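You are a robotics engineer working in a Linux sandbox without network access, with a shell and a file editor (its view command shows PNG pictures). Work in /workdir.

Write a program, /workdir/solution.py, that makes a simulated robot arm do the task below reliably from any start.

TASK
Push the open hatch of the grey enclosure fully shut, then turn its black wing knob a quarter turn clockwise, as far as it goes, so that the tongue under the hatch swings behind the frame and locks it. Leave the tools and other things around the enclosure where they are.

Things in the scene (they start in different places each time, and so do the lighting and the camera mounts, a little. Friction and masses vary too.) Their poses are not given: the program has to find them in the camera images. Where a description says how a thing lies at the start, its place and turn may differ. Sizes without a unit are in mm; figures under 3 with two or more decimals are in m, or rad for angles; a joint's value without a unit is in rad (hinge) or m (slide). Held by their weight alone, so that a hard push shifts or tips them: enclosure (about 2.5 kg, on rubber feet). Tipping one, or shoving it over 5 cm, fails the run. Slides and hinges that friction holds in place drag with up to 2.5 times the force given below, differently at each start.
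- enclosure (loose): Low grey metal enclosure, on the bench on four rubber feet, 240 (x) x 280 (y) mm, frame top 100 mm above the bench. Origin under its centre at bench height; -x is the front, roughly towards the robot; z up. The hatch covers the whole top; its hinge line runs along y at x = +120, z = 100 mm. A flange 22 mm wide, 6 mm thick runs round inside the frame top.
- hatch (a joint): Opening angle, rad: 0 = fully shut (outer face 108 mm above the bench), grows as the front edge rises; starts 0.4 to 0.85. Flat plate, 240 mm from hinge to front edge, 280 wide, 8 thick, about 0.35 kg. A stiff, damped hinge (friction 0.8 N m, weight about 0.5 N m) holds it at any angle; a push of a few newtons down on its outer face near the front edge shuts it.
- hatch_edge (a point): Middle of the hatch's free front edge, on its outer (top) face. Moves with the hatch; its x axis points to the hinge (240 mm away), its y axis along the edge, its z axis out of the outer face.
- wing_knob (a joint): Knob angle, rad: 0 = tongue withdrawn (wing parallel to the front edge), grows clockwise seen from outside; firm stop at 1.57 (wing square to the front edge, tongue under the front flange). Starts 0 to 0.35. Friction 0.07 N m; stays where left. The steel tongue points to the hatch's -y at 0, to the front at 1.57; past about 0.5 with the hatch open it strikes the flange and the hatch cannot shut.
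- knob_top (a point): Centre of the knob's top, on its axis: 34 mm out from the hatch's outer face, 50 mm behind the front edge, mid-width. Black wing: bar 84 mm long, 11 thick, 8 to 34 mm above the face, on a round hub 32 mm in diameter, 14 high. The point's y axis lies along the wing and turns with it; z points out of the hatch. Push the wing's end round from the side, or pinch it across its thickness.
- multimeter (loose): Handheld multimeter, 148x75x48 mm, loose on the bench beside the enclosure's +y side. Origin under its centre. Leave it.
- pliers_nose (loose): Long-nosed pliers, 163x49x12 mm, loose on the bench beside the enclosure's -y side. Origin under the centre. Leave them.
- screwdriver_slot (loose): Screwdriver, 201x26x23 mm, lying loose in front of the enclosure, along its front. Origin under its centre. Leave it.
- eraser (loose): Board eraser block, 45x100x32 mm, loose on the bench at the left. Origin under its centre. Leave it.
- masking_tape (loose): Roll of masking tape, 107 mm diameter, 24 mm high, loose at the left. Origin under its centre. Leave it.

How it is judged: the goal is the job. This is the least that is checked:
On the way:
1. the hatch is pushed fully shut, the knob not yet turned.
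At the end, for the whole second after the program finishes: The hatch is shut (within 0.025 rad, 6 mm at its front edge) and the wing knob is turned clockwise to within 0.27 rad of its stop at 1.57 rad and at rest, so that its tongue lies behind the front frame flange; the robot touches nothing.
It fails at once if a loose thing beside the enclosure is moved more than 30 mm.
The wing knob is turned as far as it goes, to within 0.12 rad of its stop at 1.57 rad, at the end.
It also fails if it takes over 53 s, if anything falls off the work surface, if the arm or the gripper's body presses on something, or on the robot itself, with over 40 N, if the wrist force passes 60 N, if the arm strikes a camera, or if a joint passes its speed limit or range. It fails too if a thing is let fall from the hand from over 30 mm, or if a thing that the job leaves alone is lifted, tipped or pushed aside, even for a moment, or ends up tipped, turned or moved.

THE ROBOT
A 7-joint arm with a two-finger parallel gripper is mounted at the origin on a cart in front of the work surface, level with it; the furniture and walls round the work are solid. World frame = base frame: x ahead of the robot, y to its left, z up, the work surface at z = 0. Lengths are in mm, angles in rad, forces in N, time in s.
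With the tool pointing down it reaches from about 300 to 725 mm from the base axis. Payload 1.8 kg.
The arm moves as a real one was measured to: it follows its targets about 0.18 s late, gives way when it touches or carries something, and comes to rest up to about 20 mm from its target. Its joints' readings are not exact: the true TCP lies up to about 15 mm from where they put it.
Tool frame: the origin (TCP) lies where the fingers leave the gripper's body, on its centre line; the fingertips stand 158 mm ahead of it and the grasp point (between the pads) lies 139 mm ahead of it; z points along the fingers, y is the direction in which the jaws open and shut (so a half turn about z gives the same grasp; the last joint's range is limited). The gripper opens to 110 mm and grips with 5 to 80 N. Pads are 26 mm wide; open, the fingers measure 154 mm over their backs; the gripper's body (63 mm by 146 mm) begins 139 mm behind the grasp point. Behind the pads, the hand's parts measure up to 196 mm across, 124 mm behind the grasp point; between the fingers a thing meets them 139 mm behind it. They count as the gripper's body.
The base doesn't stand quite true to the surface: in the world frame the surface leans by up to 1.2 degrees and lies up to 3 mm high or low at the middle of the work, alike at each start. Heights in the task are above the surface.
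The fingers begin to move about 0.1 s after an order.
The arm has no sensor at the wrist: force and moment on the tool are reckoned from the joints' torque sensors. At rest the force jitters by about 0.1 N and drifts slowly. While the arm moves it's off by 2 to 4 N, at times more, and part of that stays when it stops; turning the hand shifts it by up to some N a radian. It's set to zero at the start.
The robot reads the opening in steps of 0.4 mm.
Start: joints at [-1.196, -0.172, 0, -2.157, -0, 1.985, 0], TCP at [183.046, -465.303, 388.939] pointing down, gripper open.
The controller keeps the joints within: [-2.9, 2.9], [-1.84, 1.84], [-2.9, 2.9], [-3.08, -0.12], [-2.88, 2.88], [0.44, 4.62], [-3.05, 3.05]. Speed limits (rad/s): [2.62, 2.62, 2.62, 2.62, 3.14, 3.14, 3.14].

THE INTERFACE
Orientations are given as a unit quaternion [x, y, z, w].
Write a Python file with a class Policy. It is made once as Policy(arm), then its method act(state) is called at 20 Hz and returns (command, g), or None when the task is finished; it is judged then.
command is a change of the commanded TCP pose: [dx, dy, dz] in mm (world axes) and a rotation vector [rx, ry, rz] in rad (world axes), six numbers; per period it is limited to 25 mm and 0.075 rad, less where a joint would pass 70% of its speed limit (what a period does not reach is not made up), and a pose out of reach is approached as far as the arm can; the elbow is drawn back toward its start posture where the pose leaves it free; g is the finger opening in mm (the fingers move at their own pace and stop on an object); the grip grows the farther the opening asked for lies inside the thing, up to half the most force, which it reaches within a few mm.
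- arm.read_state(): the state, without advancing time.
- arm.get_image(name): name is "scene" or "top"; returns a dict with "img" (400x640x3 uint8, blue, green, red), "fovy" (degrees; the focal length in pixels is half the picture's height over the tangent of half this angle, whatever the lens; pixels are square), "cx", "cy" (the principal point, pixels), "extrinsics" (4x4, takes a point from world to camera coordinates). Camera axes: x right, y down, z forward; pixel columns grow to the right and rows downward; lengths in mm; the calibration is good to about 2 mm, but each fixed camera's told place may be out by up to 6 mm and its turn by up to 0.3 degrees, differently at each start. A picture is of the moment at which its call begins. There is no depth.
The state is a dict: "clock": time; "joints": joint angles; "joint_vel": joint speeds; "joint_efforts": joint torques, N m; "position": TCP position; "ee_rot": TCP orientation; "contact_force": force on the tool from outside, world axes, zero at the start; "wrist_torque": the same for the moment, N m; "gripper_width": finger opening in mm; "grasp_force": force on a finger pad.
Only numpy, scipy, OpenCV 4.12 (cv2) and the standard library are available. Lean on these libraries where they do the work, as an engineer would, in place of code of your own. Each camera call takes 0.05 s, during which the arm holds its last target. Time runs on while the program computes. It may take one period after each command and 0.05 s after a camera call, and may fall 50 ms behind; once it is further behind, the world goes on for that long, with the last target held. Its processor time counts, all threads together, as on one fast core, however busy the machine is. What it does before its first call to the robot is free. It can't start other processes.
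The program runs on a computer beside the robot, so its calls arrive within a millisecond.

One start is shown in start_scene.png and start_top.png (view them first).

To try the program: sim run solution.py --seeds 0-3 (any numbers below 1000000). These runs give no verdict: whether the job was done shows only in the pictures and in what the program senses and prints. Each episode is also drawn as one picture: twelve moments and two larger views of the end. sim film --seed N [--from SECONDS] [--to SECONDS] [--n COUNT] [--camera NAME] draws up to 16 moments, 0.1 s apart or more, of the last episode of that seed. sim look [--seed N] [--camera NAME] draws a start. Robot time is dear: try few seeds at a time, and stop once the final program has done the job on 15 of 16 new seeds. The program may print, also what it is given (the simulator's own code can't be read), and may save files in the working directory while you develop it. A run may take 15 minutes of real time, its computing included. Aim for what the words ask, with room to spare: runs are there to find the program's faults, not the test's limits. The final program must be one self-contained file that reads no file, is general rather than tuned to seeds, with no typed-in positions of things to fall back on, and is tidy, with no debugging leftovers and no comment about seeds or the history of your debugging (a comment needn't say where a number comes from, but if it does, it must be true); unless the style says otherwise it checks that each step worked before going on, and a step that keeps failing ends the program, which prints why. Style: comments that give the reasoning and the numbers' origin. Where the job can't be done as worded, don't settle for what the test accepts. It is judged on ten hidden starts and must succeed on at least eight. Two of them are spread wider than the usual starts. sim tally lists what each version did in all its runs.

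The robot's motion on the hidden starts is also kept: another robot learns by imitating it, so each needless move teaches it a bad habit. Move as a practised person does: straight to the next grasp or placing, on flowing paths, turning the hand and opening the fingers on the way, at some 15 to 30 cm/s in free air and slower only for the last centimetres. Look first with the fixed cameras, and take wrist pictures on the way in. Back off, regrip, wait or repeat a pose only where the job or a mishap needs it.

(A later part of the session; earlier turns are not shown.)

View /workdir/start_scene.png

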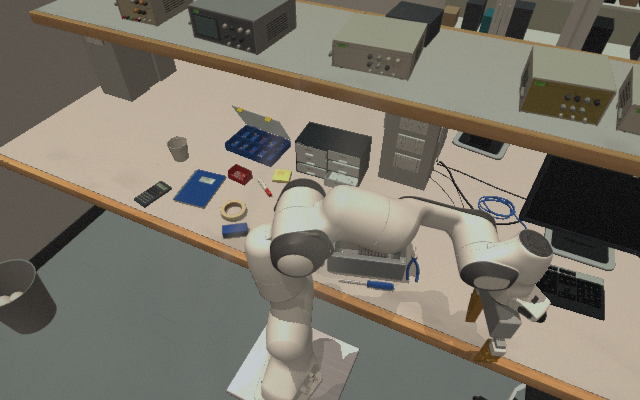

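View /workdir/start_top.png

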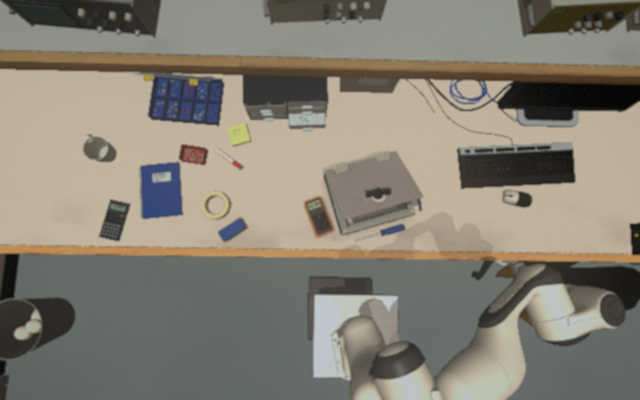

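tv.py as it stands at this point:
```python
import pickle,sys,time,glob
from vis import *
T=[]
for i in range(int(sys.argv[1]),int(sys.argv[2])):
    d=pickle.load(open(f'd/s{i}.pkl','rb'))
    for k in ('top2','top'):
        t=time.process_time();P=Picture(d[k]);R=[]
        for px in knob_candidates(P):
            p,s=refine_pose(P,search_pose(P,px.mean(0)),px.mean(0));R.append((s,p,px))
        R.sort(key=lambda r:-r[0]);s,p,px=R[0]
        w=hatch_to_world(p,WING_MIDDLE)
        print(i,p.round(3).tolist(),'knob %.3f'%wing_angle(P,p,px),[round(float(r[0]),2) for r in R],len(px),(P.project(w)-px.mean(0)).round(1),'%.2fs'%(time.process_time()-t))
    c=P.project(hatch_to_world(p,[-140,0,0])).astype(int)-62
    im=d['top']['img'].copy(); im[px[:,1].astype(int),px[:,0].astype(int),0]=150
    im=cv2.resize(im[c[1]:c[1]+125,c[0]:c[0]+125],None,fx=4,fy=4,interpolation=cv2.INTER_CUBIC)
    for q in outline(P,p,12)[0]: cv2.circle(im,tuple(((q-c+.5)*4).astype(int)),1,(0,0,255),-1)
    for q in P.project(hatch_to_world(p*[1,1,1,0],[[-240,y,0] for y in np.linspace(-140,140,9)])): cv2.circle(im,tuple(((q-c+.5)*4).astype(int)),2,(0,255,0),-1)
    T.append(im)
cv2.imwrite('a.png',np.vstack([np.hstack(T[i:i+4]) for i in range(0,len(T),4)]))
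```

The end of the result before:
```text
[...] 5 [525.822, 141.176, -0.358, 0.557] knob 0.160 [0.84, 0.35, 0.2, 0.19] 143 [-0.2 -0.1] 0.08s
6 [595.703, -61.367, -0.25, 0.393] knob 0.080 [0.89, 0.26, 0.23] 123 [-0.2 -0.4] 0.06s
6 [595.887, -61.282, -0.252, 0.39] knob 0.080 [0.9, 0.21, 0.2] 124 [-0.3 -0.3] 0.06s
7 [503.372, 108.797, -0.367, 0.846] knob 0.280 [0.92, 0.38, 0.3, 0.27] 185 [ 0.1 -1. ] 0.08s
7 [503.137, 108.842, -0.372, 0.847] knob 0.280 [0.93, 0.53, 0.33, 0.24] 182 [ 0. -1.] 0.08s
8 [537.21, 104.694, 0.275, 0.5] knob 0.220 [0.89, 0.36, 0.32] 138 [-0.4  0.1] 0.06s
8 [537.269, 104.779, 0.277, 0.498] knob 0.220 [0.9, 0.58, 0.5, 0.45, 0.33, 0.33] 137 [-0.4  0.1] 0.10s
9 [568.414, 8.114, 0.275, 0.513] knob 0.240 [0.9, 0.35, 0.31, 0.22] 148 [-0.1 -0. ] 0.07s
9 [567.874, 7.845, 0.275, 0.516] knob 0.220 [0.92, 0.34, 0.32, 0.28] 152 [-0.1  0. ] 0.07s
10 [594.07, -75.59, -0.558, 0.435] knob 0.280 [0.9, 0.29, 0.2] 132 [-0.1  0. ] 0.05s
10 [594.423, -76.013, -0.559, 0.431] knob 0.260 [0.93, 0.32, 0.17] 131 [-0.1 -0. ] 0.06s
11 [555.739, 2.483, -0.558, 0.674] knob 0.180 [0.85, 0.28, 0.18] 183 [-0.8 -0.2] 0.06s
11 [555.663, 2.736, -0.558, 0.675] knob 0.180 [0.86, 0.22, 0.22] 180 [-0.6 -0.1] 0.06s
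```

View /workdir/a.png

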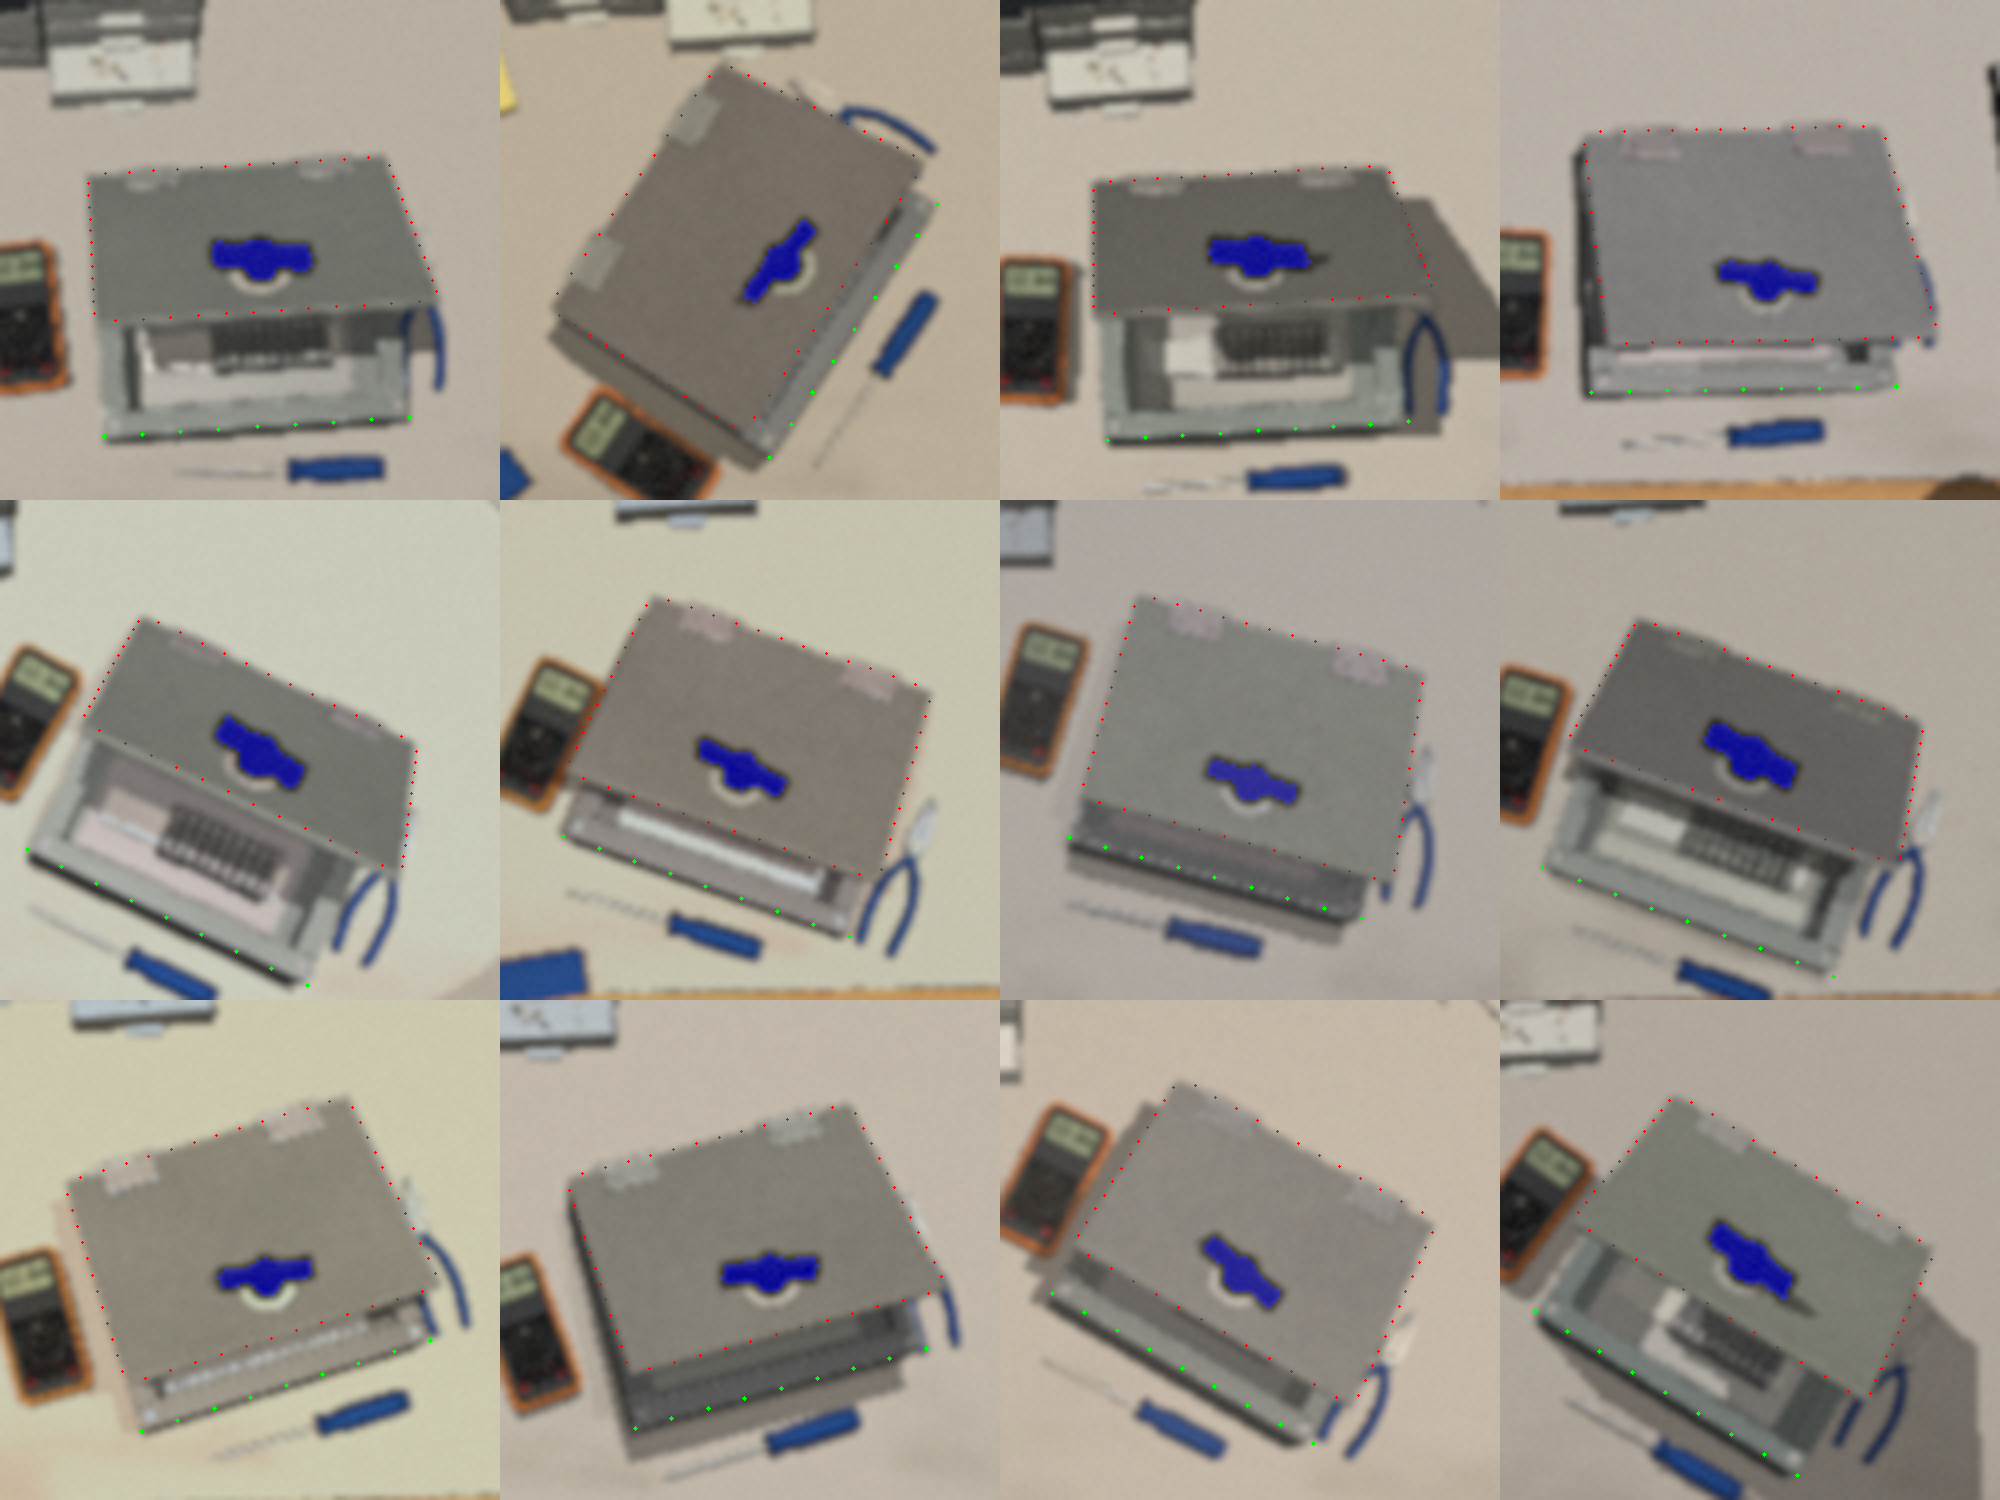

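```bash
cd /workdir; cat >> vis.py <<'E'


def plain_share(picture, pose):
    """Share of the face, away from knob and hinges, that has one and the same colour."""
    spots = [[x, y, FACE] for x in range(-220, -40, 20) for y in range(-120, 121, 20)
             if x > -90 or abs(y) > 70]
    pixels = picture.project(hatch_to_world(pose, spots))[None].astype(np.float32)
    colours = cv2.remap(picture.colour, pixels, None, cv2.INTER_LINEAR)[0]
    return np.mean(np.linalg.norm(colours - np.median(colours, axis=0), axis=1) < 25)


def find_enclosure(picture):
    """(pose, knob angle) of the best match, or None if nothing looks like the hatch."""
    best, best_score = None, MIN_MATCH
    for pixels in knob_candidates(picture):
        centre = pixels.mean(axis=0)
        pose, rim_share = refine_pose(picture, search_pose(picture, centre), centre)
        score = rim_share * plain_share(picture, pose)
        if score > best_score:
            best, best_score = (pose, wing_angle(picture, pose, pixels)), score
    return best
E
sed -i 's/^DT = 0.05/DT = 0.05\nMIN_MATCH = 0.3/' vis.py
sed -i 's/R.append((s,p,px))/R.append((s*plain_share(P,p),p,px))/' tv.py; python3 tv.py 0 12 | cut -d']' -f2
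cat > mot.py <<'E'


# ---------------------------------------------------------------- planning

def timed_path(control_points, turn, speed_limit, end_speed=0.0, turn_by=0.8):
    """Fingertip places and hand turns, one a period, along the B-spline of the control points."""
    degree = min(3, len(control_points) - 1)
    knots = np.pad(np.linspace(0, 1, len(control_points) - degree + 1), degree, mode="edge")
    points = BSpline(knots, np.array(control_points), degree)(np.linspace(0, 1, 400))
    steps = np.linalg.norm(np.diff(points, axis=0), axis=1)
    way = np.concatenate([[0], np.cumsum(steps)])
    share = np.minimum(way / (turn_by * way[-1]), 1)
    turns = turn * np.sin(share * np.pi / 2)
    bend = np.linalg.norm(np.gradient(np.gradient(points, way, axis=0), way, axis=0), axis=1)
    speed = np.minimum.reduce([np.broadcast_to(speed_limit(way[-1] - way), way.shape),
                               np.sqrt(ACCELERATION / (bend + 1e-9)),
                               TURN_SPEED / (np.abs(np.gradient(turns, way)) + 1e-9)])
    speed[0], speed[-1] = 0.0, end_speed
    speed = np.sqrt(np.min(speed ** 2 + 2 * ACCELERATION * np.abs(way[:, None] - way), axis=1))
    clock = np.concatenate([[0], np.cumsum(2 * steps / (speed[1:] + speed[:-1]))])
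    ticks = np.linspace(0, clock[-1], int(np.ceil(clock[-1] / DT)) + 1)[1:]
    return np.column_stack([np.interp(ticks, clock, column) for column in (*points.T, turns)])

ACCELERATION=700.
TURN_SPEED=1.4
FREE_SPEED=280.
PUSH_SPOT=np.array([-182.,-95.,FACE])

def push_points(start, pose):
    angles = np.linspace(pose[3], 0, 6)
    arc = [hatch_to_world([*pose[:3], a], PUSH_SPOT) for a in angles]
    over = hatch_to_world(pose + [0, 0, 0, 0.15], PUSH_SPOT)
    over[2] = hatch_to_world(pose, [-HATCH_LENGTH, 0, FACE])[2] + 55
    far, near = (over + f * (start - over) * [1, 1, 0] for f in (0.55, 0.2))
    return [start, far, near, over, *arc]

# ---------------------------------------------------------------- doing

class Policy:
    def __init__(self, arm):
        self.arm = arm
        self.job = self.run()

    def act(self, state):
        self.state = state
        self.hand = Rotation.from_quat(state["ee_rot"])
        self.tip = state["position"] + self.hand.apply(FINGER_LENGTH * UP)
        self.force = np.array(state["contact_force"])
        try:
            return next(self.job, None)
        except StepFailed as failure:
            print("Giving up:", failure)
            return None

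    def hand_error(self, yaw):
        return (Rotation.from_euler("xz", [np.pi, yaw]) * self.hand.inv()).as_rotvec()

    def step(self, goal, yaw, trim=0.0):
        old_goal, old_yaw = self.history.pop(0)
        move = goal - self.goal + 0.12 * np.asarray(trim) * (old_goal - self.tip)
        spin = (yaw - self.yaw) * UP
        self.goal, self.yaw = goal, yaw
        self.history.append((goal, yaw))
        return np.concatenate([move, spin]), self.opening

    def run(self):
        self.phase='look'
        pose, knob = find_enclosure(Picture(self.arm.get_image("top")))
        self.pose,self.knob=pose,knob
        self.goal = self.tip
        x_axis = self.hand.apply([1, 0, 0])
        self.yaw = np.arctan2(x_axis[1], x_axis[0])
        self.history = [(self.goal, self.yaw)] * 4
        self.opening = 0.0
        grip_yaw = pose[2] + np.pi / 2 - knob
        y0 = self.yaw
        self.phase='go'
        arc=182*pose[3]
        touch=hatch_to_world(pose,PUSH_SPOT)
        free=1
        for *p, t in timed_path(push_points(self.goal, pose), grip_yaw - y0,
                   lambda left: np.interp(left, [10, 40, arc+10, arc+70], [40, 120, 120, FREE_SPEED]), 40):
            if np.linalg.norm(self.tip-touch)<30: free=0;self.phase='push'
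            yield self.step(np.array(p), y0 + t, free)
            if self.force[2]>25: break
        self.phase='press'
        while self.force[2]<20:
            yield self.step(self.goal-2*UP,self.yaw)
        for _ in range(6): yield self.step(self.goal,self.yaw)
        face=self.tip[2]
        self.phase='hop'
        target=hatch_to_world(pose*[1,1,1,0],WING_MIDDLE); target[2]=face+19
        a=self.goal.copy();a[2]=face+65
        b=target.copy();b[2]=face+65
        for *p,t in timed_path([self.goal,a-20*UP,a,b,target],0,lambda left: np.interp(left,[10,50],[60,200])):
            if self.tip[2]>face+3: self.opening=66.
            yield self.step(np.array(p),self.yaw,self.tip[2]>face+10)
        self.phase='settle'
        for _ in range(8): yield self.step(self.goal,self.yaw,1)
        self.phase='pinch'
        f0=self.force
        self.opening=0.
        def give():
            f=(self.force-f0)*[1,1,0]; n=np.linalg.norm(f)
            return self.goal+f/(n+1e-9)*np.clip(0.12*(n-2),0,2)
        for _ in range(20): yield self.step(give(),self.yaw)
        self.phase='turn'
        end=grip_yaw+knob-KNOB_STOP
        v=0
        while self.yaw>end-0.3 and abs(self.state['wrist_torque'][2])<1.0:
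            v=min(v+.2,np.interp(self.yaw-end,[0,.3],[.35,1.1]))
            yield self.step(give(),self.yaw-v*DT)
        for _ in range(6): yield self.step(give(),self.yaw)
        self.phase='open'
        self.opening=50.
        for _ in range(10): yield self.step(self.goal,self.yaw)
        self.phase='up'
        for *p,t in timed_path([self.goal,self.goal+80*UP],0,lambda left:200):
            yield self.step(np.array(p),self.yaw)
E
cat > wrap.py <<'E'

import pickle
_P=Policy
class Policy(_P):
    def __init__(s,arm):
        _P.__init__(s,arm); s.log=[]; s.sum=np.zeros(6); s.n=None; s.ims={}
    def act(s,st):
        if s.n is None:
            r=_P.act(s,st)
            if r is not None:
                s.sum+=r[0]
                g=s.job;ph=[]
                while g is not None and hasattr(g,'gi_code'): ph.append(g.gi_code.co_name); g=g.gi_yieldfrom
                s.log.append(dict(st,ph=getattr(s,'phase','/'.join(ph[1:])),goal=s.goal,tip=s.tip,sum=s.sum.copy(),yaw=s.yaw,err=s.hand_error(s.yaw),g=r[1]))
                return r
            s.n=0
        s.n+=1
        if s.n<36: return np.array([-6,-13,1,0,0,0.])*min(1,s.n/5),50
        if s.n<40: return np.zeros(6),50
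        pickle.dump(dict(log=s.log,end=s.arm.get_image('top'),scene=s.arm.get_image('scene'),pose=s.pose,knob=s.knob),open('d/last.pkl','wb'))
E
cat > show.py <<'E'
import pickle,sys,numpy as np
d=pickle.load(open(f'd/r{sys.argv[1]}.pkl','rb'));L=d['log'];print(d['pose'],d['knob'])
f=lambda v,n=1,w=6:' '.join(f'{x:{w}.{n}f}' for x in v)
t0=float(sys.argv[3]) if len(sys.argv)>3 else 0
for l in L[::int(sys.argv[2])]:
  if l['clock']>=t0: print(f"{l['clock']:5.2f} {l['ph'][-12:]:6} tip",f(l['tip']),'|g-t',f(l['goal']-l['tip'],1,5),'|c-t',f(L[0]['tip']+l['sum'][:3]-l['tip'],1,5),'|F',f(l['contact_force'],1,5),'|Tz %.2f yaw %.2f e'%(l['wrist_torque'][2],l['yaw']-l['err'][2]),f(l['err'],3),'w %.1f %.0f'%(l['gripper_width'],l['grasp_force']))
print(L[-1]['joints'])
E
cat vis.py mot.py wrap.py > dev.py; sim run dev.py --seeds 0; mv d/last.pkl d/r0.pkl; python3 show.py 0 2
```

```text
 knob 0.180 [0.76, 0.18, 0.15
 knob 0.180 [0.72, 0.36, 0.17, 0.14
 knob 0.140 [0.76, 0.25, 0.15, 0.02
 knob 0.160 [0.76, 0.15, 0.03
 knob 0.260 [0.69, 0.03
 knob 0.240 [0.66, 0.08
 knob 0.220 [0.86, 0.43, 0.17
 knob 0.220 [0.84, 0.43, 0.05
 knob 0.320 [0.98, 0.13, 0.1
 knob 0.340 [0.94, 0.13, 0.06, 0.05
 knob 0.160 [0.84, 0.06, 0.01
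 knob 0.160 [0.84, 0.24, 0.03, 0.0
 knob 0.080 [0.89, 0.12, 0.02
 knob 0.080 [0.9, 0.11, 0.04
 knob 0.280 [0.92, 0.26, 0.12, 0.12
 knob 0.280 [0.93, 0.32, 0.16, 0.11
 knob 0.220 [0.89, 0.17, 0.12
 knob 0.220 [0.9, 0.58, 0.31, 0.17, 0.05, 0.03
 knob 0.240 [0.9, 0.3, 0.01, 0.0
 knob 0.220 [0.92, 0.29, 0.01, 0.0
 knob 0.280 [0.9, 0.06, 0.06
 knob 0.260 [0.93, 0.08, 0.04
 knob 0.180 [0.85, 0.15, 0.1
 knob 0.180 [0.86, 0.12, 0.08
seed 0: ran (15.65 s)
  peaks (forces smoothed over 0.04 s; joint_speed as a share of its limit): {'wrist_N': 24.76, 'joint_speed': 0.35}
seed 0 drawn, picture: /workdir/pics/film_15_0.png
1 run
[5.88086774e+02 8.08751009e+01 6.66184530e-02 7.75275583e-01] 0.18000000000000002
 0.00 go     tip  182.8 -464.6  226.0 |g-t   2.4   2.5   1.3 |c-t   2.4   2.5   1.3 |F   0.0   0.0   0.0 |Tz -0.01 yaw -1.20 e -0.009 -0.004  0.023 w 110.4 0
 0.15 go     tip  182.8 -464.6  226.0 |g-t   7.1   7.5   3.8 |c-t   7.1   7.5   3.8 |F  -0.1  -0.0   0.1 |Tz -0.00 yaw -1.20 e -0.009 -0.004  0.068 w 110.4 0
 0.25 go     tip  184.0 -464.1  226.0 |g-t  13.2  14.8   7.6 |c-t  13.3  15.0   7.8 |F  -1.4  -0.8  -0.9 |Tz -0.03 yaw -1.18 e -0.008 -0.004  0.127 w 84.7 0
 0.35 go     tip  188.1 -462.5  226.1 |g-t  22.0  26.6  14.1 |c-t  22.5  28.0  15.0 |F  -2.8  -1.7  -0.3 |Tz -0.07 yaw -1.15 e -0.008 -0.005  0.216 w 44.6 0
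 0.45 go     tip  196.2 -459.3  227.7 |g-t  28.5  38.9  20.0 |c-t  29.3  42.2  22.1 |F  -3.5  -1.6  -1.9 |Tz -0.02 yaw -1.08 e -0.005 -0.005  0.287 w 8.3 0
 0.55 go     tip  208.8 -450.7  232.3 |g-t  30.8  46.0  22.7 |c-t  31.9  52.6  26.6 |F  -3.6  -0.8  -1.6 |Tz 0.07 yaw -0.98 e -0.004 -0.006  0.321 w 1.1 0
 0.65 go     tip  224.7 -436.2  240.6 |g-t  30.0  47.4  21.7 |c-t  31.2  57.8  27.4 |F  -3.5  -0.1   0.0 |Tz 0.10 yaw -0.85 e -0.003 -0.010  0.333 w 0.4 0
 0.75 go     tip  242.1 -417.7  251.2 |g-t  27.9  45.1  18.2 |c-t  28.7  58.8  25.1 |F  -4.4   0.0  -1.3 |Tz 0.17 yaw -0.71 e -0.002 -0.012  0.337 w 0.4 0
 0.85 go     tip  259.3 -396.9  262.4 |g-t  26.4  40.8  14.0 |c-t  26.2  56.8  21.1 |F  -3.9  -1.1  -0.2 |Tz 0.11 yaw -0.58 e  0.000 -0.012  0.337 w 0.4 0
 0.95 go     tip  275.1 -375.7  272.8 |g-t  26.7  36.5  10.5 |c-t  25.2  53.6  16.9 |F  -6.4  -1.4  -0.3 |Tz 0.24 yaw -0.44 e  0.003 -0.011  0.337 w 0.4 0
 1.05 go     tip  289.7 -355.2  281.6 |g-t  28.7  33.6   8.4 |c-t  26.2  50.6  13.7 |F  -7.1  -1.4  -1.4 |Tz 0.27 yaw -0.30 e  0.005 -0.009  0.337 w 0.4 0
 1.15 go     tip  303.8 -336.0  288.7 |g-t  31.7  32.4   7.9 |c-t  28.6  48.8  11.9 |F  -7.7  -2.9  -0.8 |Tz 0.30 yaw -0.16 e  0.007 -0.007  0.337 w 0.4 0
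 1.25 go     tip  318.3 -317.5  293.7 |g-t  35.1  32.9   9.3 |c-t  31.9  48.3  12.3 |F  -9.0  -4.7   0.7 |Tz 0.36 yaw -0.02 e  0.009 -0.005  0.338 w 0.4 0
 1.35 go     tip  333.2 -299.0  296.7 |g-t  38.8  34.0  12.4 |c-t  36.0  48.3  15.1 |F  -9.9  -5.4  -1.0 |Tz 0.44 yaw 0.12 e  0.009 -0.003  0.337 w 0.4 0
 1.45 go     tip  349.0 -279.9  299.5 |g-t  41.9  34.7  15.1 |c-t  40.0  47.9  18.5 |F  -9.3  -6.1  -1.7 |Tz 0.45 yaw 0.26 e  0.010 -0.003  0.330 w 0.4 0
 1.55 go     tip  365.7 -260.1  304.4 |g-t  44.1  34.9  15.0 |c-t  43.6  46.9  19.5 |F -10.4  -6.1  -2.0 |Tz 0.55 yaw 0.40 e  0.012 -0.000  0.318 w 0.4 0
 1.65 go     tip  383.4 -240.1  311.3 |g-t  45.5  34.9  11.9 |c-t  46.7  45.7  17.3 |F  -8.2  -6.0  -3.0 |Tz 0.45 yaw 0.53 e  0.015  0.004  0.301 w 0.4 0
 1.75 go     tip  402.2 -220.4  318.7 |g-t  45.7  35.3   7.4 |c-t  48.8  44.9  13.1 |F -10.1  -7.1  -2.6 |Tz 0.59 yaw 0.65 e  0.018  0.008  0.283 w 0.4 0
 1.85 go     tip  422.0 -201.2  324.8 |g-t  45.0  36.3   3.0 |c-t  49.8  44.9   8.4 |F  -9.7  -9.7  -0.7 |Tz 0.63 yaw 0.77 e  0.020  0.011  0.264 w 0.4 0
 1.95 go     tip  442.6 -181.9  329.0 |g-t  43.6  37.3  -0.4 |c-t  49.8  45.1   4.4 |F  -9.2  -8.4  -1.5 |Tz 0.60 yaw 0.88 e  0.019  0.014  0.243 w 0.4 0
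 2.05 go     tip  463.6 -162.3  330.9 |g-t  41.8  37.9  -2.2 |c-t  48.9  45.1   1.9 |F  -8.5 -11.1  -1.0 |Tz 0.66 yaw 0.98 e  0.016  0.016  0.221 w 0.4 0
 2.15 go     tip  484.6 -141.9  330.9 |g-t  40.0  37.7  -2.3 |c-t  47.6  44.2   1.1 |F  -9.5 -10.3  -1.3 |Tz 0.66 yaw 1.07 e  0.011  0.017  0.199 w 0.4 0
 2.25 go     tip  505.1 -120.5  329.9 |g-t  38.6  36.6  -1.7 |c-t  46.3  42.3   1.4 |F  -9.6 -12.2  -0.4 |Tz 0.76 yaw 1.15 e  0.003  0.018  0.176 w 0.4 0
 2.35 go     tip  524.7  -99.5  328.7 |g-t  38.0  35.9  -1.9 |c-t  45.7  40.5   1.1 |F  -7.8 -13.6  -3.1 |Tz 0.78 yaw 1.23 e -0.003  0.017  0.152 w 0.4 0
 2.45 go     tip  543.4  -79.6  327.6 |g-t  36.5  35.1  -4.8 |c-t  44.3  38.6  -1.7 |F  -8.1 -12.1  -0.9 |Tz 0.73 yaw 1.29 e -0.005  0.016  0.125 w 0.4 0
 2.55 go     tip  561.7  -60.3  326.5 |g-t  29.6  29.4 -11.0 |c-t  37.6  32.1  -7.8 |F  -7.1 -13.0  -0.6 |Tz 0.74 yaw 1.34 e -0.004  0.015  0.093 w 0.4 0
 2.65 go     tip  579.1  -42.1  323.8 |g-t  18.1  19.8 -19.3 |c-t  26.3  21.9 -16.2 |F  -6.8 -12.8  -1.1 |Tz 0.77 yaw 1.38 e -0.005  0.016  0.059 w 0.4 0
 2.75 go     tip  592.5  -27.3  317.5 |g-t   6.5  10.6 -29.9 |c-t  14.6  11.9 -27.3 |F  -7.0 -12.9   0.1 |Tz 0.82 yaw 1.42 e -0.008  0.012  0.035 w 0.4 0
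 2.85 go     tip  598.6  -17.4  307.0 |g-t  -2.1   3.1 -39.5 |c-t   5.6   3.3 -37.5 |F  -6.8 -14.0  -0.2 |Tz 0.87 yaw 1.44 e -0.012 -0.001  0.019 w 0.4 0
 2.95 go     tip  602.0  -11.6  293.2 |g-t  -9.5  -2.5 -41.1 |c-t  -2.3  -3.5 -40.1 |F  -5.9 -12.3   1.3 |Tz 0.79 yaw 1.45 e -0.016 -0.012  0.008 w 0.4 0
 3.05 go     tip  605.1   -9.2  276.3 |g-t -16.6  -5.1 -36.0 |c-t -11.2  -7.4 -37.1 |F  -3.8 -12.5  -1.5 |Tz 0.76 yaw 1.45 e -0.019 -0.014  0.004 w 0.4 0
 3.15 push   tip  604.2  -10.2  257.9 |g-t -20.6  -4.4 -28.5 |c-t -16.4  -7.3 -30.5 |F  -7.3 -14.3  -1.7 |Tz 0.91 yaw 1.45 e -0.018 -0.017  0.006 w 0.4 0
 3.25 push   tip  601.0  -12.4  240.5 |g-t -23.7  -2.7 -21.2 |c-t -19.5  -5.5 -23.2 |F  -6.5 -13.5   0.1 |Tz 0.85 yaw 1.45 e -0.017 -0.022  0.010 w 0.4 0
 3.35 push   tip  599.2  -14.4  226.8 |g-t -29.2  -1.1 -17.0 |c-t -25.1  -3.9 -19.0 |F  -5.5 -13.2   3.5 |Tz 0.88 yaw 1.45 e -0.015 -0.019  0.012 w 0.4 3
 3.45 push   tip  598.8  -15.6  220.5 |g-t -35.7  -0.4 -20.4 |c-t -31.5  -3.2 -22.4 |F  -6.1 -12.2   5.3 |Tz 0.81 yaw 1.45 e -0.011 -0.007  0.011 w 0.4 3
 3.55 push   tip  594.7  -16.0  215.8 |g-t -37.8  -0.4 -25.9 |c-t -33.7  -3.3 -27.9 |F  -5.5 -10.5   4.4 |Tz 0.73 yaw 1.45 e -0.006 -0.000  0.010 w 0.4 3
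 3.65 push   tip  589.6  -16.2  209.8 |g-t -38.2  -0.6 -30.5 |c-t -34.1  -3.4 -32.5 |F  -4.0 -11.9   4.0 |Tz 0.77 yaw 1.45 e -0.001  0.007  0.009 w 0.4 3
 3.75 push   tip  583.5  -16.5  201.8 |g-t -37.0  -0.6 -33.5 |c-t -32.8  -3.4 -35.5 |F  -4.6 -10.8   3.9 |Tz 0.72 yaw 1.45 e  0.001  0.011  0.008 w 0.4 3
 3.85 push   tip  577.2  -16.9  192.2 |g-t -34.7  -0.5 -35.1 |c-t -30.6  -3.3 -37.1 |F  -5.2 -12.6   6.9 |Tz 0.82 yaw 1.45 e  0.001  0.012  0.008 w 0.4 4
 3.95 push   tip  571.1  -17.2  181.4 |g-t -32.0  -0.4 -35.7 |c-t -27.9  -3.3 -37.7 |F  -5.9 -11.2   6.3 |Tz 0.75 yaw 1.45 e  0.002  0.011  0.008 w 0.4 4
 4.05 push   tip  565.8  -17.4  169.9 |g-t -28.9  -0.3 -34.1 |c-t -24.7  -3.2 -36.1 |F  -5.3  -9.6   5.6 |Tz 0.68 yaw 1.45 e  0.002  0.010  0.008 w 0.4 4
 4.15 push   tip  561.2  -17.6  158.2 |g-t -25.7  -0.3 -29.9 |c-t -21.6  -3.1 -32.0 |F  -4.1 -10.0   5.5 |Tz 0.68 yaw 1.45 e  0.002  0.009  0.009 w 0.4 3
 4.25 push   tip  557.8  -17.7  147.8 |g-t -23.3  -0.2 -25.4 |c-t -19.1  -3.0 -27.4 |F  -1.9 -11.9   4.8 |Tz 0.72 yaw 1.45 e  0.002  0.011  0.009 w 0.4 3
 4.35 push   tip  554.8  -18.2  139.4 |g-t -20.9   0.2 -21.6 |c-t -16.8  -2.6 -23.6 |F  -4.9 -12.8   1.1 |Tz 0.80 yaw 1.45 e  0.003  0.012  0.010 w 0.4 3
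 4.45 push   tip  551.3  -19.2  133.0 |g-t -18.0   1.2 -19.1 |c-t -13.9  -1.6 -21.1 |F  -4.2 -12.6   2.3 |Tz 0.75 yaw 1.45 e  0.003  0.010  0.011 w 0.4 2
 4.55 push   tip  548.3  -20.1  127.9 |g-t -15.5   2.1 -17.9 |c-t -11.3  -0.7 -19.9 |F  -4.7 -12.7   3.8 |Tz 0.74 yaw 1.45 e  0.003  0.007  0.012 w 0.4 2
 4.65 press  tip  546.2  -20.7  123.6 |g-t -13.6   2.6 -17.6 |c-t  -9.5  -0.2 -19.6 |F  -6.0 -13.1   3.0 |Tz 0.78 yaw 1.45 e  0.003  0.005  0.012 w 0.4 2
 4.75 press  tip  545.0  -20.9  119.7 |g-t -12.4   2.8 -17.7 |c-t  -8.3   0.0 -19.7 |F  -5.3 -13.0   3.0 |Tz 0.76 yaw 1.44 e  0.003  0.005  0.013 w 0.4 2
 4.85 press  tip  544.5  -20.9  115.9 |g-t -12.0   2.9 -17.9 |c-t  -7.8   0.0 -19.9 |F  -5.2 -13.2   2.9 |Tz 0.77 yaw 1.44 e  0.002  0.005  0.013 w 0.4 2
 4.95 press  tip  544.4  -20.8  112.0 |g-t -11.8   2.8 -18.0 |c-t  -7.7  -0.0 -20.0 |F  -5.4 -12.3   2.0 |Tz 0.72 yaw 1.44 e  0.002  0.005  0.013 w 0.4 2
 5.05 press  tip  544.5  -20.9  109.0 |g-t -11.9   2.8 -19.0 |c-t  -7.8   0.0 -21.0 |F  -8.5 -12.5  14.4 |Tz 0.77 yaw 1.44 e  0.002  0.005  0.013 w 0.4 8
 5.15 press  tip  544.5  -20.8  109.2 |g-t -11.9   2.8 -23.2 |c-t  -7.8  -0.0 -25.3 |F  -8.7 -13.4  11.0 |Tz 0.80 yaw 1.44 e  0.002  0.006  0.013 w 0.4 6
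 5.25 press  tip  544.5  -20.9  109.2 |g-t -11.9   2.8 -27.2 |c-t  -7.8   0.0 -29.2 |F  -9.0 -13.4  12.5 |Tz 0.81 yaw 1.44 e  0.003  0.006  0.013 w 0.4 7
 5.35 press  tip  544.5  -20.9  108.9 |g-t -12.0   2.9 -30.9 |c-t  -7.8   0.0 -33.0 |F  -9.9 -12.7  15.6 |Tz 0.79 yaw 1.44 e  0.003  0.006  0.013 w 0.4 8
 5.45 press  tip  544.6  -20.9  108.8 |g-t -12.0   2.9 -34.8 |c-t  -7.9   0.0 -36.8 |F -10.8 -13.0  18.6 |Tz 0.81 yaw 1.44 e  0.003  0.007  0.013 w 0.4 10
 5.55 press  tip  544.6  -20.9  108.6 |g-t -12.0   2.9 -36.6 |c-t  -7.9   0.0 -38.6 |F -11.6 -12.9  21.3 |Tz 0.79 yaw 1.44 e  0.004  0.007  0.013 w 0.4 11
 5.65 press  tip  544.6  -20.9  108.4 |g-t -12.1   2.9 -36.4 |c-t  -7.9   0.0 -38.4 |F -12.7 -12.8  23.7 |Tz 0.81 yaw 1.45 e  0.004  0.007  0.012 w 0.4 12
 5.75 press  tip  544.6  -20.9  108.4 |g-t -12.1   2.9 -36.4 |c-t  -7.9   0.0 -38.5 |F -12.4 -13.0  23.3 |Tz 0.81 yaw 1.45 e  0.004  0.008  0.012 w 0.4 12
 5.85 hop    tip  544.6  -20.9  108.4 |g-t -12.1   2.9 -35.4 |c-t  -7.9   0.0 -37.4 |F -12.4 -12.7  23.2 |Tz 0.80 yaw 1.45 e  0.004  0.008  0.012 w 0.4 12
 5.95 hop    tip  544.6  -20.9  108.5 |g-t -12.1   2.9 -29.0 |c-t  -7.9   0.0 -31.0 |F -12.3 -12.9  23.0 |Tz 0.81 yaw 1.45 e  0.005  0.008  0.012 w 0.4 12
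 6.05 hop    tip  544.7  -20.9  108.6 |g-t -12.1   2.9 -16.0 |c-t  -8.0   0.1 -18.0 |F -12.3 -12.6  20.6 |Tz 0.79 yaw 1.45 e  0.005  0.008  0.012 w 0.4 11
 6.15 hop    tip  544.8  -20.9  109.1 |g-t -12.3   3.0   2.4 |c-t  -8.2   0.2   0.4 |F -11.4 -12.2  14.6 |Tz 0.77 yaw 1.45 e  0.005  0.009  0.012 w 0.4 8
 6.25 hop    tip  544.9  -20.9  109.7 |g-t -12.5   3.6  21.1 |c-t  -8.4   0.8  19.1 |F  -9.3 -12.6   5.7 |Tz 0.77 yaw 1.45 e  0.006  0.009  0.012 w 0.4 4
 6.35 hop    tip  544.3  -21.0  110.8 |g-t -12.2   6.0  38.6 |c-t  -8.1   3.1  36.5 |F  -6.4 -12.7  -2.0 |Tz 0.72 yaw 1.45 e  0.006  0.009  0.011 w 0.4 0
 6.45 hop    tip  541.2  -21.7  115.1 |g-t  -9.9  12.0  46.0 |c-t  -5.8   9.2  44.0 |F  -7.3 -13.0  -2.7 |Tz 0.76 yaw 1.45 e  0.007 -0.001  0.011 w 0.4 0
 6.55 hop    tip  539.9  -21.7  127.1 |g-t -10.2  21.9  40.0 |c-t  -7.9  20.6  43.1 |F  -8.0 -13.7  -2.2 |Tz 0.78 yaw 1.45 e  0.009 -0.007  0.011 w 9.4 0
 6.65 hop    tip  540.3  -18.6  143.1 |g-t -13.2  36.0  27.1 |c-t -13.0  36.7  34.9 |F  -6.3 -13.9  -1.1 |Tz 0.75 yaw 1.45 e  0.010 -0.004  0.006 w 46.1 0
 6.75 hop    tip  539.2   -9.9  158.1 |g-t -15.0  46.6  11.9 |c-t -17.1  49.6  22.4 |F  -7.5 -14.2  -0.5 |Tz 0.77 yaw 1.46 e  0.008 -0.001 -0.004 w 63.5 0
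 6.85 hop    tip  536.2    5.5  169.5 |g-t -14.7  49.1  -4.5 |c-t -19.0  54.9   6.7 |F  -6.9 -14.0  -1.5 |Tz 0.74 yaw 1.47 e  0.006  0.002 -0.011 w 65.8 0
 6.95 hop    tip  533.2   27.4  176.7 |g-t -13.5  39.4 -20.6 |c-t -19.9  47.6 -10.6 |F  -8.1 -15.2   0.8 |Tz 0.83 yaw 1.47 e  0.005  0.005 -0.014 w 66.2 0
 7.05 hop    tip  529.2   51.5  177.4 |g-t -10.4  21.1 -30.5 |c-t -18.8  30.5 -23.2 |F  -7.3 -13.3   0.8 |Tz 0.79 yaw 1.47 e  0.005  0.005 -0.017 w 66.2 0
 7.15 hop    tip  520.4   70.9  171.0 |g-t  -2.0   4.0 -31.5 |c-t -11.1  12.9 -27.7 |F  -7.3 -12.7   1.1 |Tz 0.84 yaw 1.48 e  0.007 -0.008 -0.020 w 66.2 0
 7.25 hop    tip  512.8   81.7  160.8 |g-t   5.5  -5.8 -27.2 |c-t  -2.5   1.1 -26.8 |F  -6.2 -12.6  -2.5 |Tz 0.84 yaw 1.48 e  0.008 -0.015 -0.023 w 66.2 0
 7.35 hop    tip  508.4   84.2  149.5 |g-t   9.8  -8.0 -21.2 |c-t   4.0  -3.4 -23.5 |F  -7.4 -13.6  -0.8 |Tz 0.87 yaw 1.48 e  0.008 -0.017 -0.023 w 66.2 0
 7.45 settle tip  507.0   82.8  139.0 |g-t  11.2  -6.6 -11.5 |c-t   8.1  -3.8 -15.4 |F  -6.3 -14.8  -2.3 |Tz 0.87 yaw 1.48 e  0.007 -0.018 -0.020 w 66.2 0
 7.55 settle tip  507.7   80.3  130.2 |g-t  10.5  -4.1  -2.8 |c-t  10.0  -2.5  -7.3 |F  -6.4 -11.8  -1.1 |Tz 0.72 yaw 1.47 e  0.005 -0.020 -0.015 w 66.2 0
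 7.65 settle tip  509.4   77.8  124.4 |g-t   8.9  -1.6   3.1 |c-t  10.6  -0.5  -1.0 |F  -5.7 -12.6  -1.4 |Tz 0.76 yaw 1.47 e  0.003 -0.022 -0.009 w 66.2 0
 7.75 settle tip  510.5   75.7  121.1 |g-t   7.7   0.5   6.4 |c-t  11.3   1.6   3.6 |F  -5.8 -12.2  -1.9 |Tz 0.73 yaw 1.46 e  0.002 -0.022 -0.004 w 66.2 0
 7.85 pinch  tip  511.2   74.4  120.3 |g-t   7.0   1.8   7.2 |c-t  11.5   3.1   5.3 |F  -5.9 -12.2  -1.2 |Tz 0.74 yaw 1.46 e  0.002 -0.022 -0.001 w 66.2 0
 7.95 pinch  tip  513.0   74.2  121.6 |g-t   5.3   2.0   5.8 |c-t   9.7   3.3   4.0 |F  -6.7 -12.7  -1.4 |Tz 0.76 yaw 1.46 e  0.002 -0.019 -0.000 w 66.2 0
 8.05 pinch  tip  515.1   74.7  123.3 |g-t   3.3   1.5   4.1 |c-t   7.8   2.7   2.2 |F  -2.5 -13.2  -4.8 |Tz 0.78 yaw 1.46 e  0.001 -0.015 -0.001 w 40.1 4
 8.15 pinch  tip  521.2   74.9  125.9 |g-t  -2.8   1.3   1.6 |c-t   1.6   2.5  -0.3 |F  -8.5 -12.6  -2.0 |Tz 0.67 yaw 1.46 e -0.000 -0.001 -0.000 w 8.7 40
 8.25 pinch  tip  521.1   74.9  125.6 |g-t  -3.2   1.0   1.8 |c-t   1.3   2.3  -0.0 |F  -9.7 -14.1   2.9 |Tz 0.71 yaw 1.46 e -0.000 -0.001 -0.000 w 8.7 40
 8.35 pinch  tip  521.1   74.9  125.6 |g-t  -3.7   0.9   1.8 |c-t   0.8   2.2  -0.0 |F  -9.8 -14.0   3.3 |Tz 0.70 yaw 1.46 e -0.000 -0.001 -0.000 w 8.7 40
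 8.45 pinch  tip  521.1   74.9  125.6 |g-t  -4.2   0.7   1.9 |c-t   0.3   2.0  -0.0 |F  -9.9 -13.7   3.5 |Tz 0.70 yaw 1.46 e -0.000 -0.001 -0.000 w 8.7 40
 8.55 pinch  tip  521.1   74.9  125.6 |g-t  -4.7   0.6   1.9 |c-t  -0.2   1.8  -0.0 |F  -9.9 -13.6   3.6 |Tz 0.71 yaw 1.46 e -0.000 -0.001 -0.000 w 8.7 40
 8.65 pinch  tip  521.1   74.9  125.6 |g-t  -5.2   0.4   1.9 |c-t  -0.7   1.7  -0.0 |F  -9.9 -13.6   3.7 |Tz 0.69 yaw 1.46 e -0.000 -0.001 -0.000 w 8.7 40
 8.75 pinch  tip  521.1   74.9  125.6 |g-t  -5.7   0.2   1.9 |c-t  -1.2   1.5   0.0 |F -10.0 -13.5   3.7 |Tz 0.68 yaw 1.46 e -0.000 -0.001 -0.000 w 8.7 40
 8.85 turn   tip  521.1   74.9  125.6 |g-t  -6.2   0.1   1.9 |c-t  -1.8   1.4  -0.0 |F  -9.9 -13.4   3.8 |Tz 0.70 yaw 1.46 e -0.000 -0.001 -0.010 w 8.7 40
 8.95 turn   tip  521.1   74.9  125.6 |g-t  -6.8  -0.0   1.9 |c-t  -2.3   1.2   0.0 |F -10.1 -13.3   4.0 |Tz 0.69 yaw 1.46 e -0.000 -0.001 -0.060 w 8.7 40
 9.05 turn   tip  521.1   74.9  125.6 |g-t  -7.4  -0.1   1.9 |c-t  -2.9   1.1   0.0 |F -10.7 -13.3   3.3 |Tz 0.86 yaw 1.45 e -0.000 -0.001 -0.145 w 8.7 40
 9.15 turn   tip  521.1   74.8  125.6 |g-t  -7.7  -0.2   1.9 |c-t  -3.2   1.0   0.0 |F  -8.0 -12.2   2.0 |Tz 0.91 yaw 1.42 e -0.000 -0.001 -0.221 w 8.7 40
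 9.25 turn   tip  521.3   74.8  125.6 |g-t  -7.9  -0.2   1.8 |c-t  -3.4   1.1  -0.0 |F  -5.4 -12.6  -0.6 |Tz 0.96 yaw 1.35 e -0.000 -0.001 -0.258 w 9.1 40
 9.35 turn   tip  521.8   74.7  125.7 |g-t  -8.4  -0.0   1.8 |c-t  -3.9   1.2  -0.1 |F  -3.2 -11.5  -3.3 |Tz 0.87 yaw 1.25 e -0.000  0.001 -0.272 w 9.1 40
 9.45 turn   tip  522.4   74.5  125.7 |g-t  -8.9   0.2   1.8 |c-t  -4.5   1.4  -0.1 |F  -6.2 -11.7  -3.3 |Tz 0.95 yaw 1.14 e -0.000  0.002 -0.277 w 8.7 40
 9.55 turn   tip  523.0   74.2  125.7 |g-t  -9.5   0.4   1.7 |c-t  -5.0   1.7  -0.1 |F  -6.1 -11.3  -3.6 |Tz 0.92 yaw 1.04 e -0.000  0.003 -0.278 w 8.7 40
 9.65 turn   tip  523.5   73.9  125.7 |g-t -10.1   0.8   1.7 |c-t  -5.6   2.0  -0.1 |F  -6.7 -12.2  -2.6 |Tz 0.97 yaw 0.93 e -0.000  0.005 -0.279 w 8.7 40
 9.75 turn   tip  524.0   73.5  125.7 |g-t -10.5   1.2   1.7 |c-t  -6.1   2.5  -0.1 |F  -5.8 -11.1  -3.8 |Tz 0.87 yaw 0.82 e -0.000  0.006 -0.279 w 8.7 40
 9.85 turn   tip  524.5   73.0  125.7 |g-t -11.0   1.8   1.7 |c-t  -6.5   3.1  -0.1 |F  -5.0  -9.0  -2.1 |Tz 0.77 yaw 0.71 e -0.000  0.007 -0.278 w 8.7 40
 9.95 turn   tip  524.9   72.5  125.7 |g-t -11.3   2.5   1.7 |c-t  -6.9   3.7  -0.1 |F  -5.9  -9.8  -2.4 |Tz 0.80 yaw 0.60 e -0.000  0.008 -0.278 w 8.7 40
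10.05 turn   tip  525.2   72.0  125.7 |g-t -11.8   3.5   1.7 |c-t  -7.3   4.8  -0.1 |F  -6.7  -6.5  -3.4 |Tz 0.78 yaw 0.48 e -0.000  0.008 -0.259 w 8.7 40
10.15 turn   tip  525.4   71.4  125.7 |g-t -11.8   5.0   1.7 |c-t  -7.3   6.3  -0.1 |F  -3.9  -6.7  -2.0 |Tz 0.61 yaw 0.38 e -0.000  0.009 -0.221 w 8.7 40
10.25 turn   tip  525.6   70.9  125.7 |g-t -11.9   6.0   1.7 |c-t  -7.4   7.3  -0.1 |F  -4.9  -8.0  -3.6 |Tz 0.64 yaw 0.28 e -0.000  0.009 -0.180 w 8.7 40
10.35 turn   tip  525.7   70.5  125.7 |g-t -11.9   7.0   1.7 |c-t  -7.4   8.3  -0.1 |F  -5.5  -7.9  -2.5 |Tz 0.66 yaw 0.21 e -0.000  0.009 -0.145 w 8.7 40
10.45 turn   tip  525.8   70.2  125.7 |g-t -11.8   8.3   1.7 |c-t  -7.3   9.6  -0.1 |F  -4.9  -5.8  -3.6 |Tz 0.61 yaw 0.15 e  0.000  0.009 -0.120 w 8.7 40
10.55 turn   tip  525.8   69.9  125.7 |g-t -11.7   9.6   1.7 |c-t  -7.3  10.9  -0.1 |F  -5.6  -6.3  -2.8 |Tz 0.64 yaw 0.10 e  0.001  0.009 -0.108 w 8.7 40
10.65 turn   tip  525.9   69.7  125.7 |g-t -11.6  10.6   1.7 |c-t  -7.1  11.9  -0.1 |F  -4.1  -7.4  -2.3 |Tz 0.61 yaw 0.06 e  0.001  0.010 -0.103 w 8.7 40
10.75 turn   tip  525.8   69.7  125.7 |g-t -11.3  11.3   1.7 |c-t  -6.8  12.6  -0.1 |F  -4.8  -7.1  -1.8 |Tz 0.97 yaw 0.03 e  0.003  0.010 -0.108 w 9.1 40
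10.85 turn   tip  525.8   69.8  125.7 |g-t -11.2  12.1   1.7 |c-t  -6.7  13.4  -0.1 |F  -5.5  -6.3  -0.7 |Tz 1.17 yaw 0.00 e  0.004  0.010 -0.081 w 9.1 40
10.95 turn   tip  525.7   70.9  125.7 |g-t -11.2  11.9   1.7 |c-t  -6.7  13.2  -0.1 |F  -7.2  -6.6  -1.5 |Tz 1.21 yaw -0.02 e  0.004  0.010 -0.059 w 9.4 40
11.05 turn   tip  525.5   72.2  125.7 |g-t -11.2  11.4   1.7 |c-t  -6.8  12.7  -0.1 |F  -7.3  -7.3  -1.4 |Tz 1.16 yaw -0.03 e  0.004  0.010 -0.051 w 9.4 40
11.15 open   tip  525.4   73.0  125.7 |g-t -11.1  10.6   1.7 |c-t  -6.7  11.9  -0.1 |F  -8.2  -8.0  -1.8 |Tz 1.19 yaw -0.03 e  0.004  0.010 -0.048 w 9.4 40
11.25 open   tip  525.3   73.6  125.6 |g-t -11.0  10.0   1.8 |c-t  -6.5  11.3  -0.0 |F  -9.7  -4.7  -2.0 |Tz 0.42 yaw -0.04 e  0.004  0.010 -0.039 w 18.5 0
11.35 open   tip  524.7   77.3  125.4 |g-t -10.4   6.3   2.0 |c-t  -5.9   7.5   0.2 |F -10.6  -2.4  -2.1 |Tz 0.45 yaw -0.05 e  0.004  0.009 -0.026 w 45.0 0
11.45 open   tip  524.1   81.2  125.4 |g-t  -9.8   2.4   2.1 |c-t  -5.3   3.7   0.2 |F  -8.9  -2.6  -1.8 |Tz 0.37 yaw -0.06 e  0.004  0.009 -0.022 w 49.5 0
11.55 open   tip  523.8   82.9  125.4 |g-t  -9.5   0.7   2.1 |c-t  -5.1   1.9   0.2 |F  -8.8  -2.1  -1.7 |Tz 0.38 yaw -0.06 e  0.004  0.010 -0.022 w 49.9 0
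11.65 up     tip  523.8   82.9  125.4 |g-t  -9.5   0.7   5.4 |c-t  -5.1   2.0   3.6 |F  -8.8  -2.4  -1.5 |Tz 0.37 yaw -0.06 e  0.004  0.010 -0.021 w 49.9 0
11.75 up     tip  523.9   82.4  125.4 |g-t  -9.6   1.2  15.5 |c-t  -5.1   2.4  13.6 |F  -8.3  -2.7  -1.5 |Tz 0.34 yaw -0.06 e  0.004  0.010 -0.020 w 49.9 0
11.85 up     tip  523.8   82.0  125.5 |g-t  -9.6   1.6  32.2 |c-t  -5.1   2.9  30.3 |F  -8.0  -2.7  -2.2 |Tz 0.33 yaw -0.06 e  0.004  0.009 -0.019 w 49.9 0
11.95 up     tip  523.0   81.6  128.1 |g-t  -8.8   2.0  49.1 |c-t  -4.3   3.3  47.3 |F  -6.7  -2.4  -3.1 |Tz 0.29 yaw -0.06 e  0.005  0.004 -0.019 w 49.9 0
12.05 up     tip  522.8   81.3  138.0 |g-t  -8.6   2.3  56.0 |c-t  -4.1   3.6  54.2 |F  -8.9  -2.9  -3.6 |Tz 0.35 yaw -0.06 e  0.007 -0.002 -0.018 w 49.9 0
12.15 up     tip  523.8   81.2  155.5 |g-t  -9.5   2.4  48.6 |c-t  -5.0   3.7  46.8 |F  -6.9  -2.9  -2.3 |Tz 0.30 yaw -0.06 e  0.008 -0.004 -0.018 w 49.9 0
12.25 up     tip  525.1   81.2  176.0 |g-t -10.8   2.4  31.5 |c-t  -6.3   3.7  29.6 |F  -9.7  -1.2  -0.0 |Tz 0.44 yaw -0.06 e  0.008 -0.000 -0.018 w 49.9 0
[ 0.1164923  -0.03280165  0.04127397 -2.14435723 -0.00817846  2.11019967
  0.22268654]
```

View /workdir/pics/film_15_0.png

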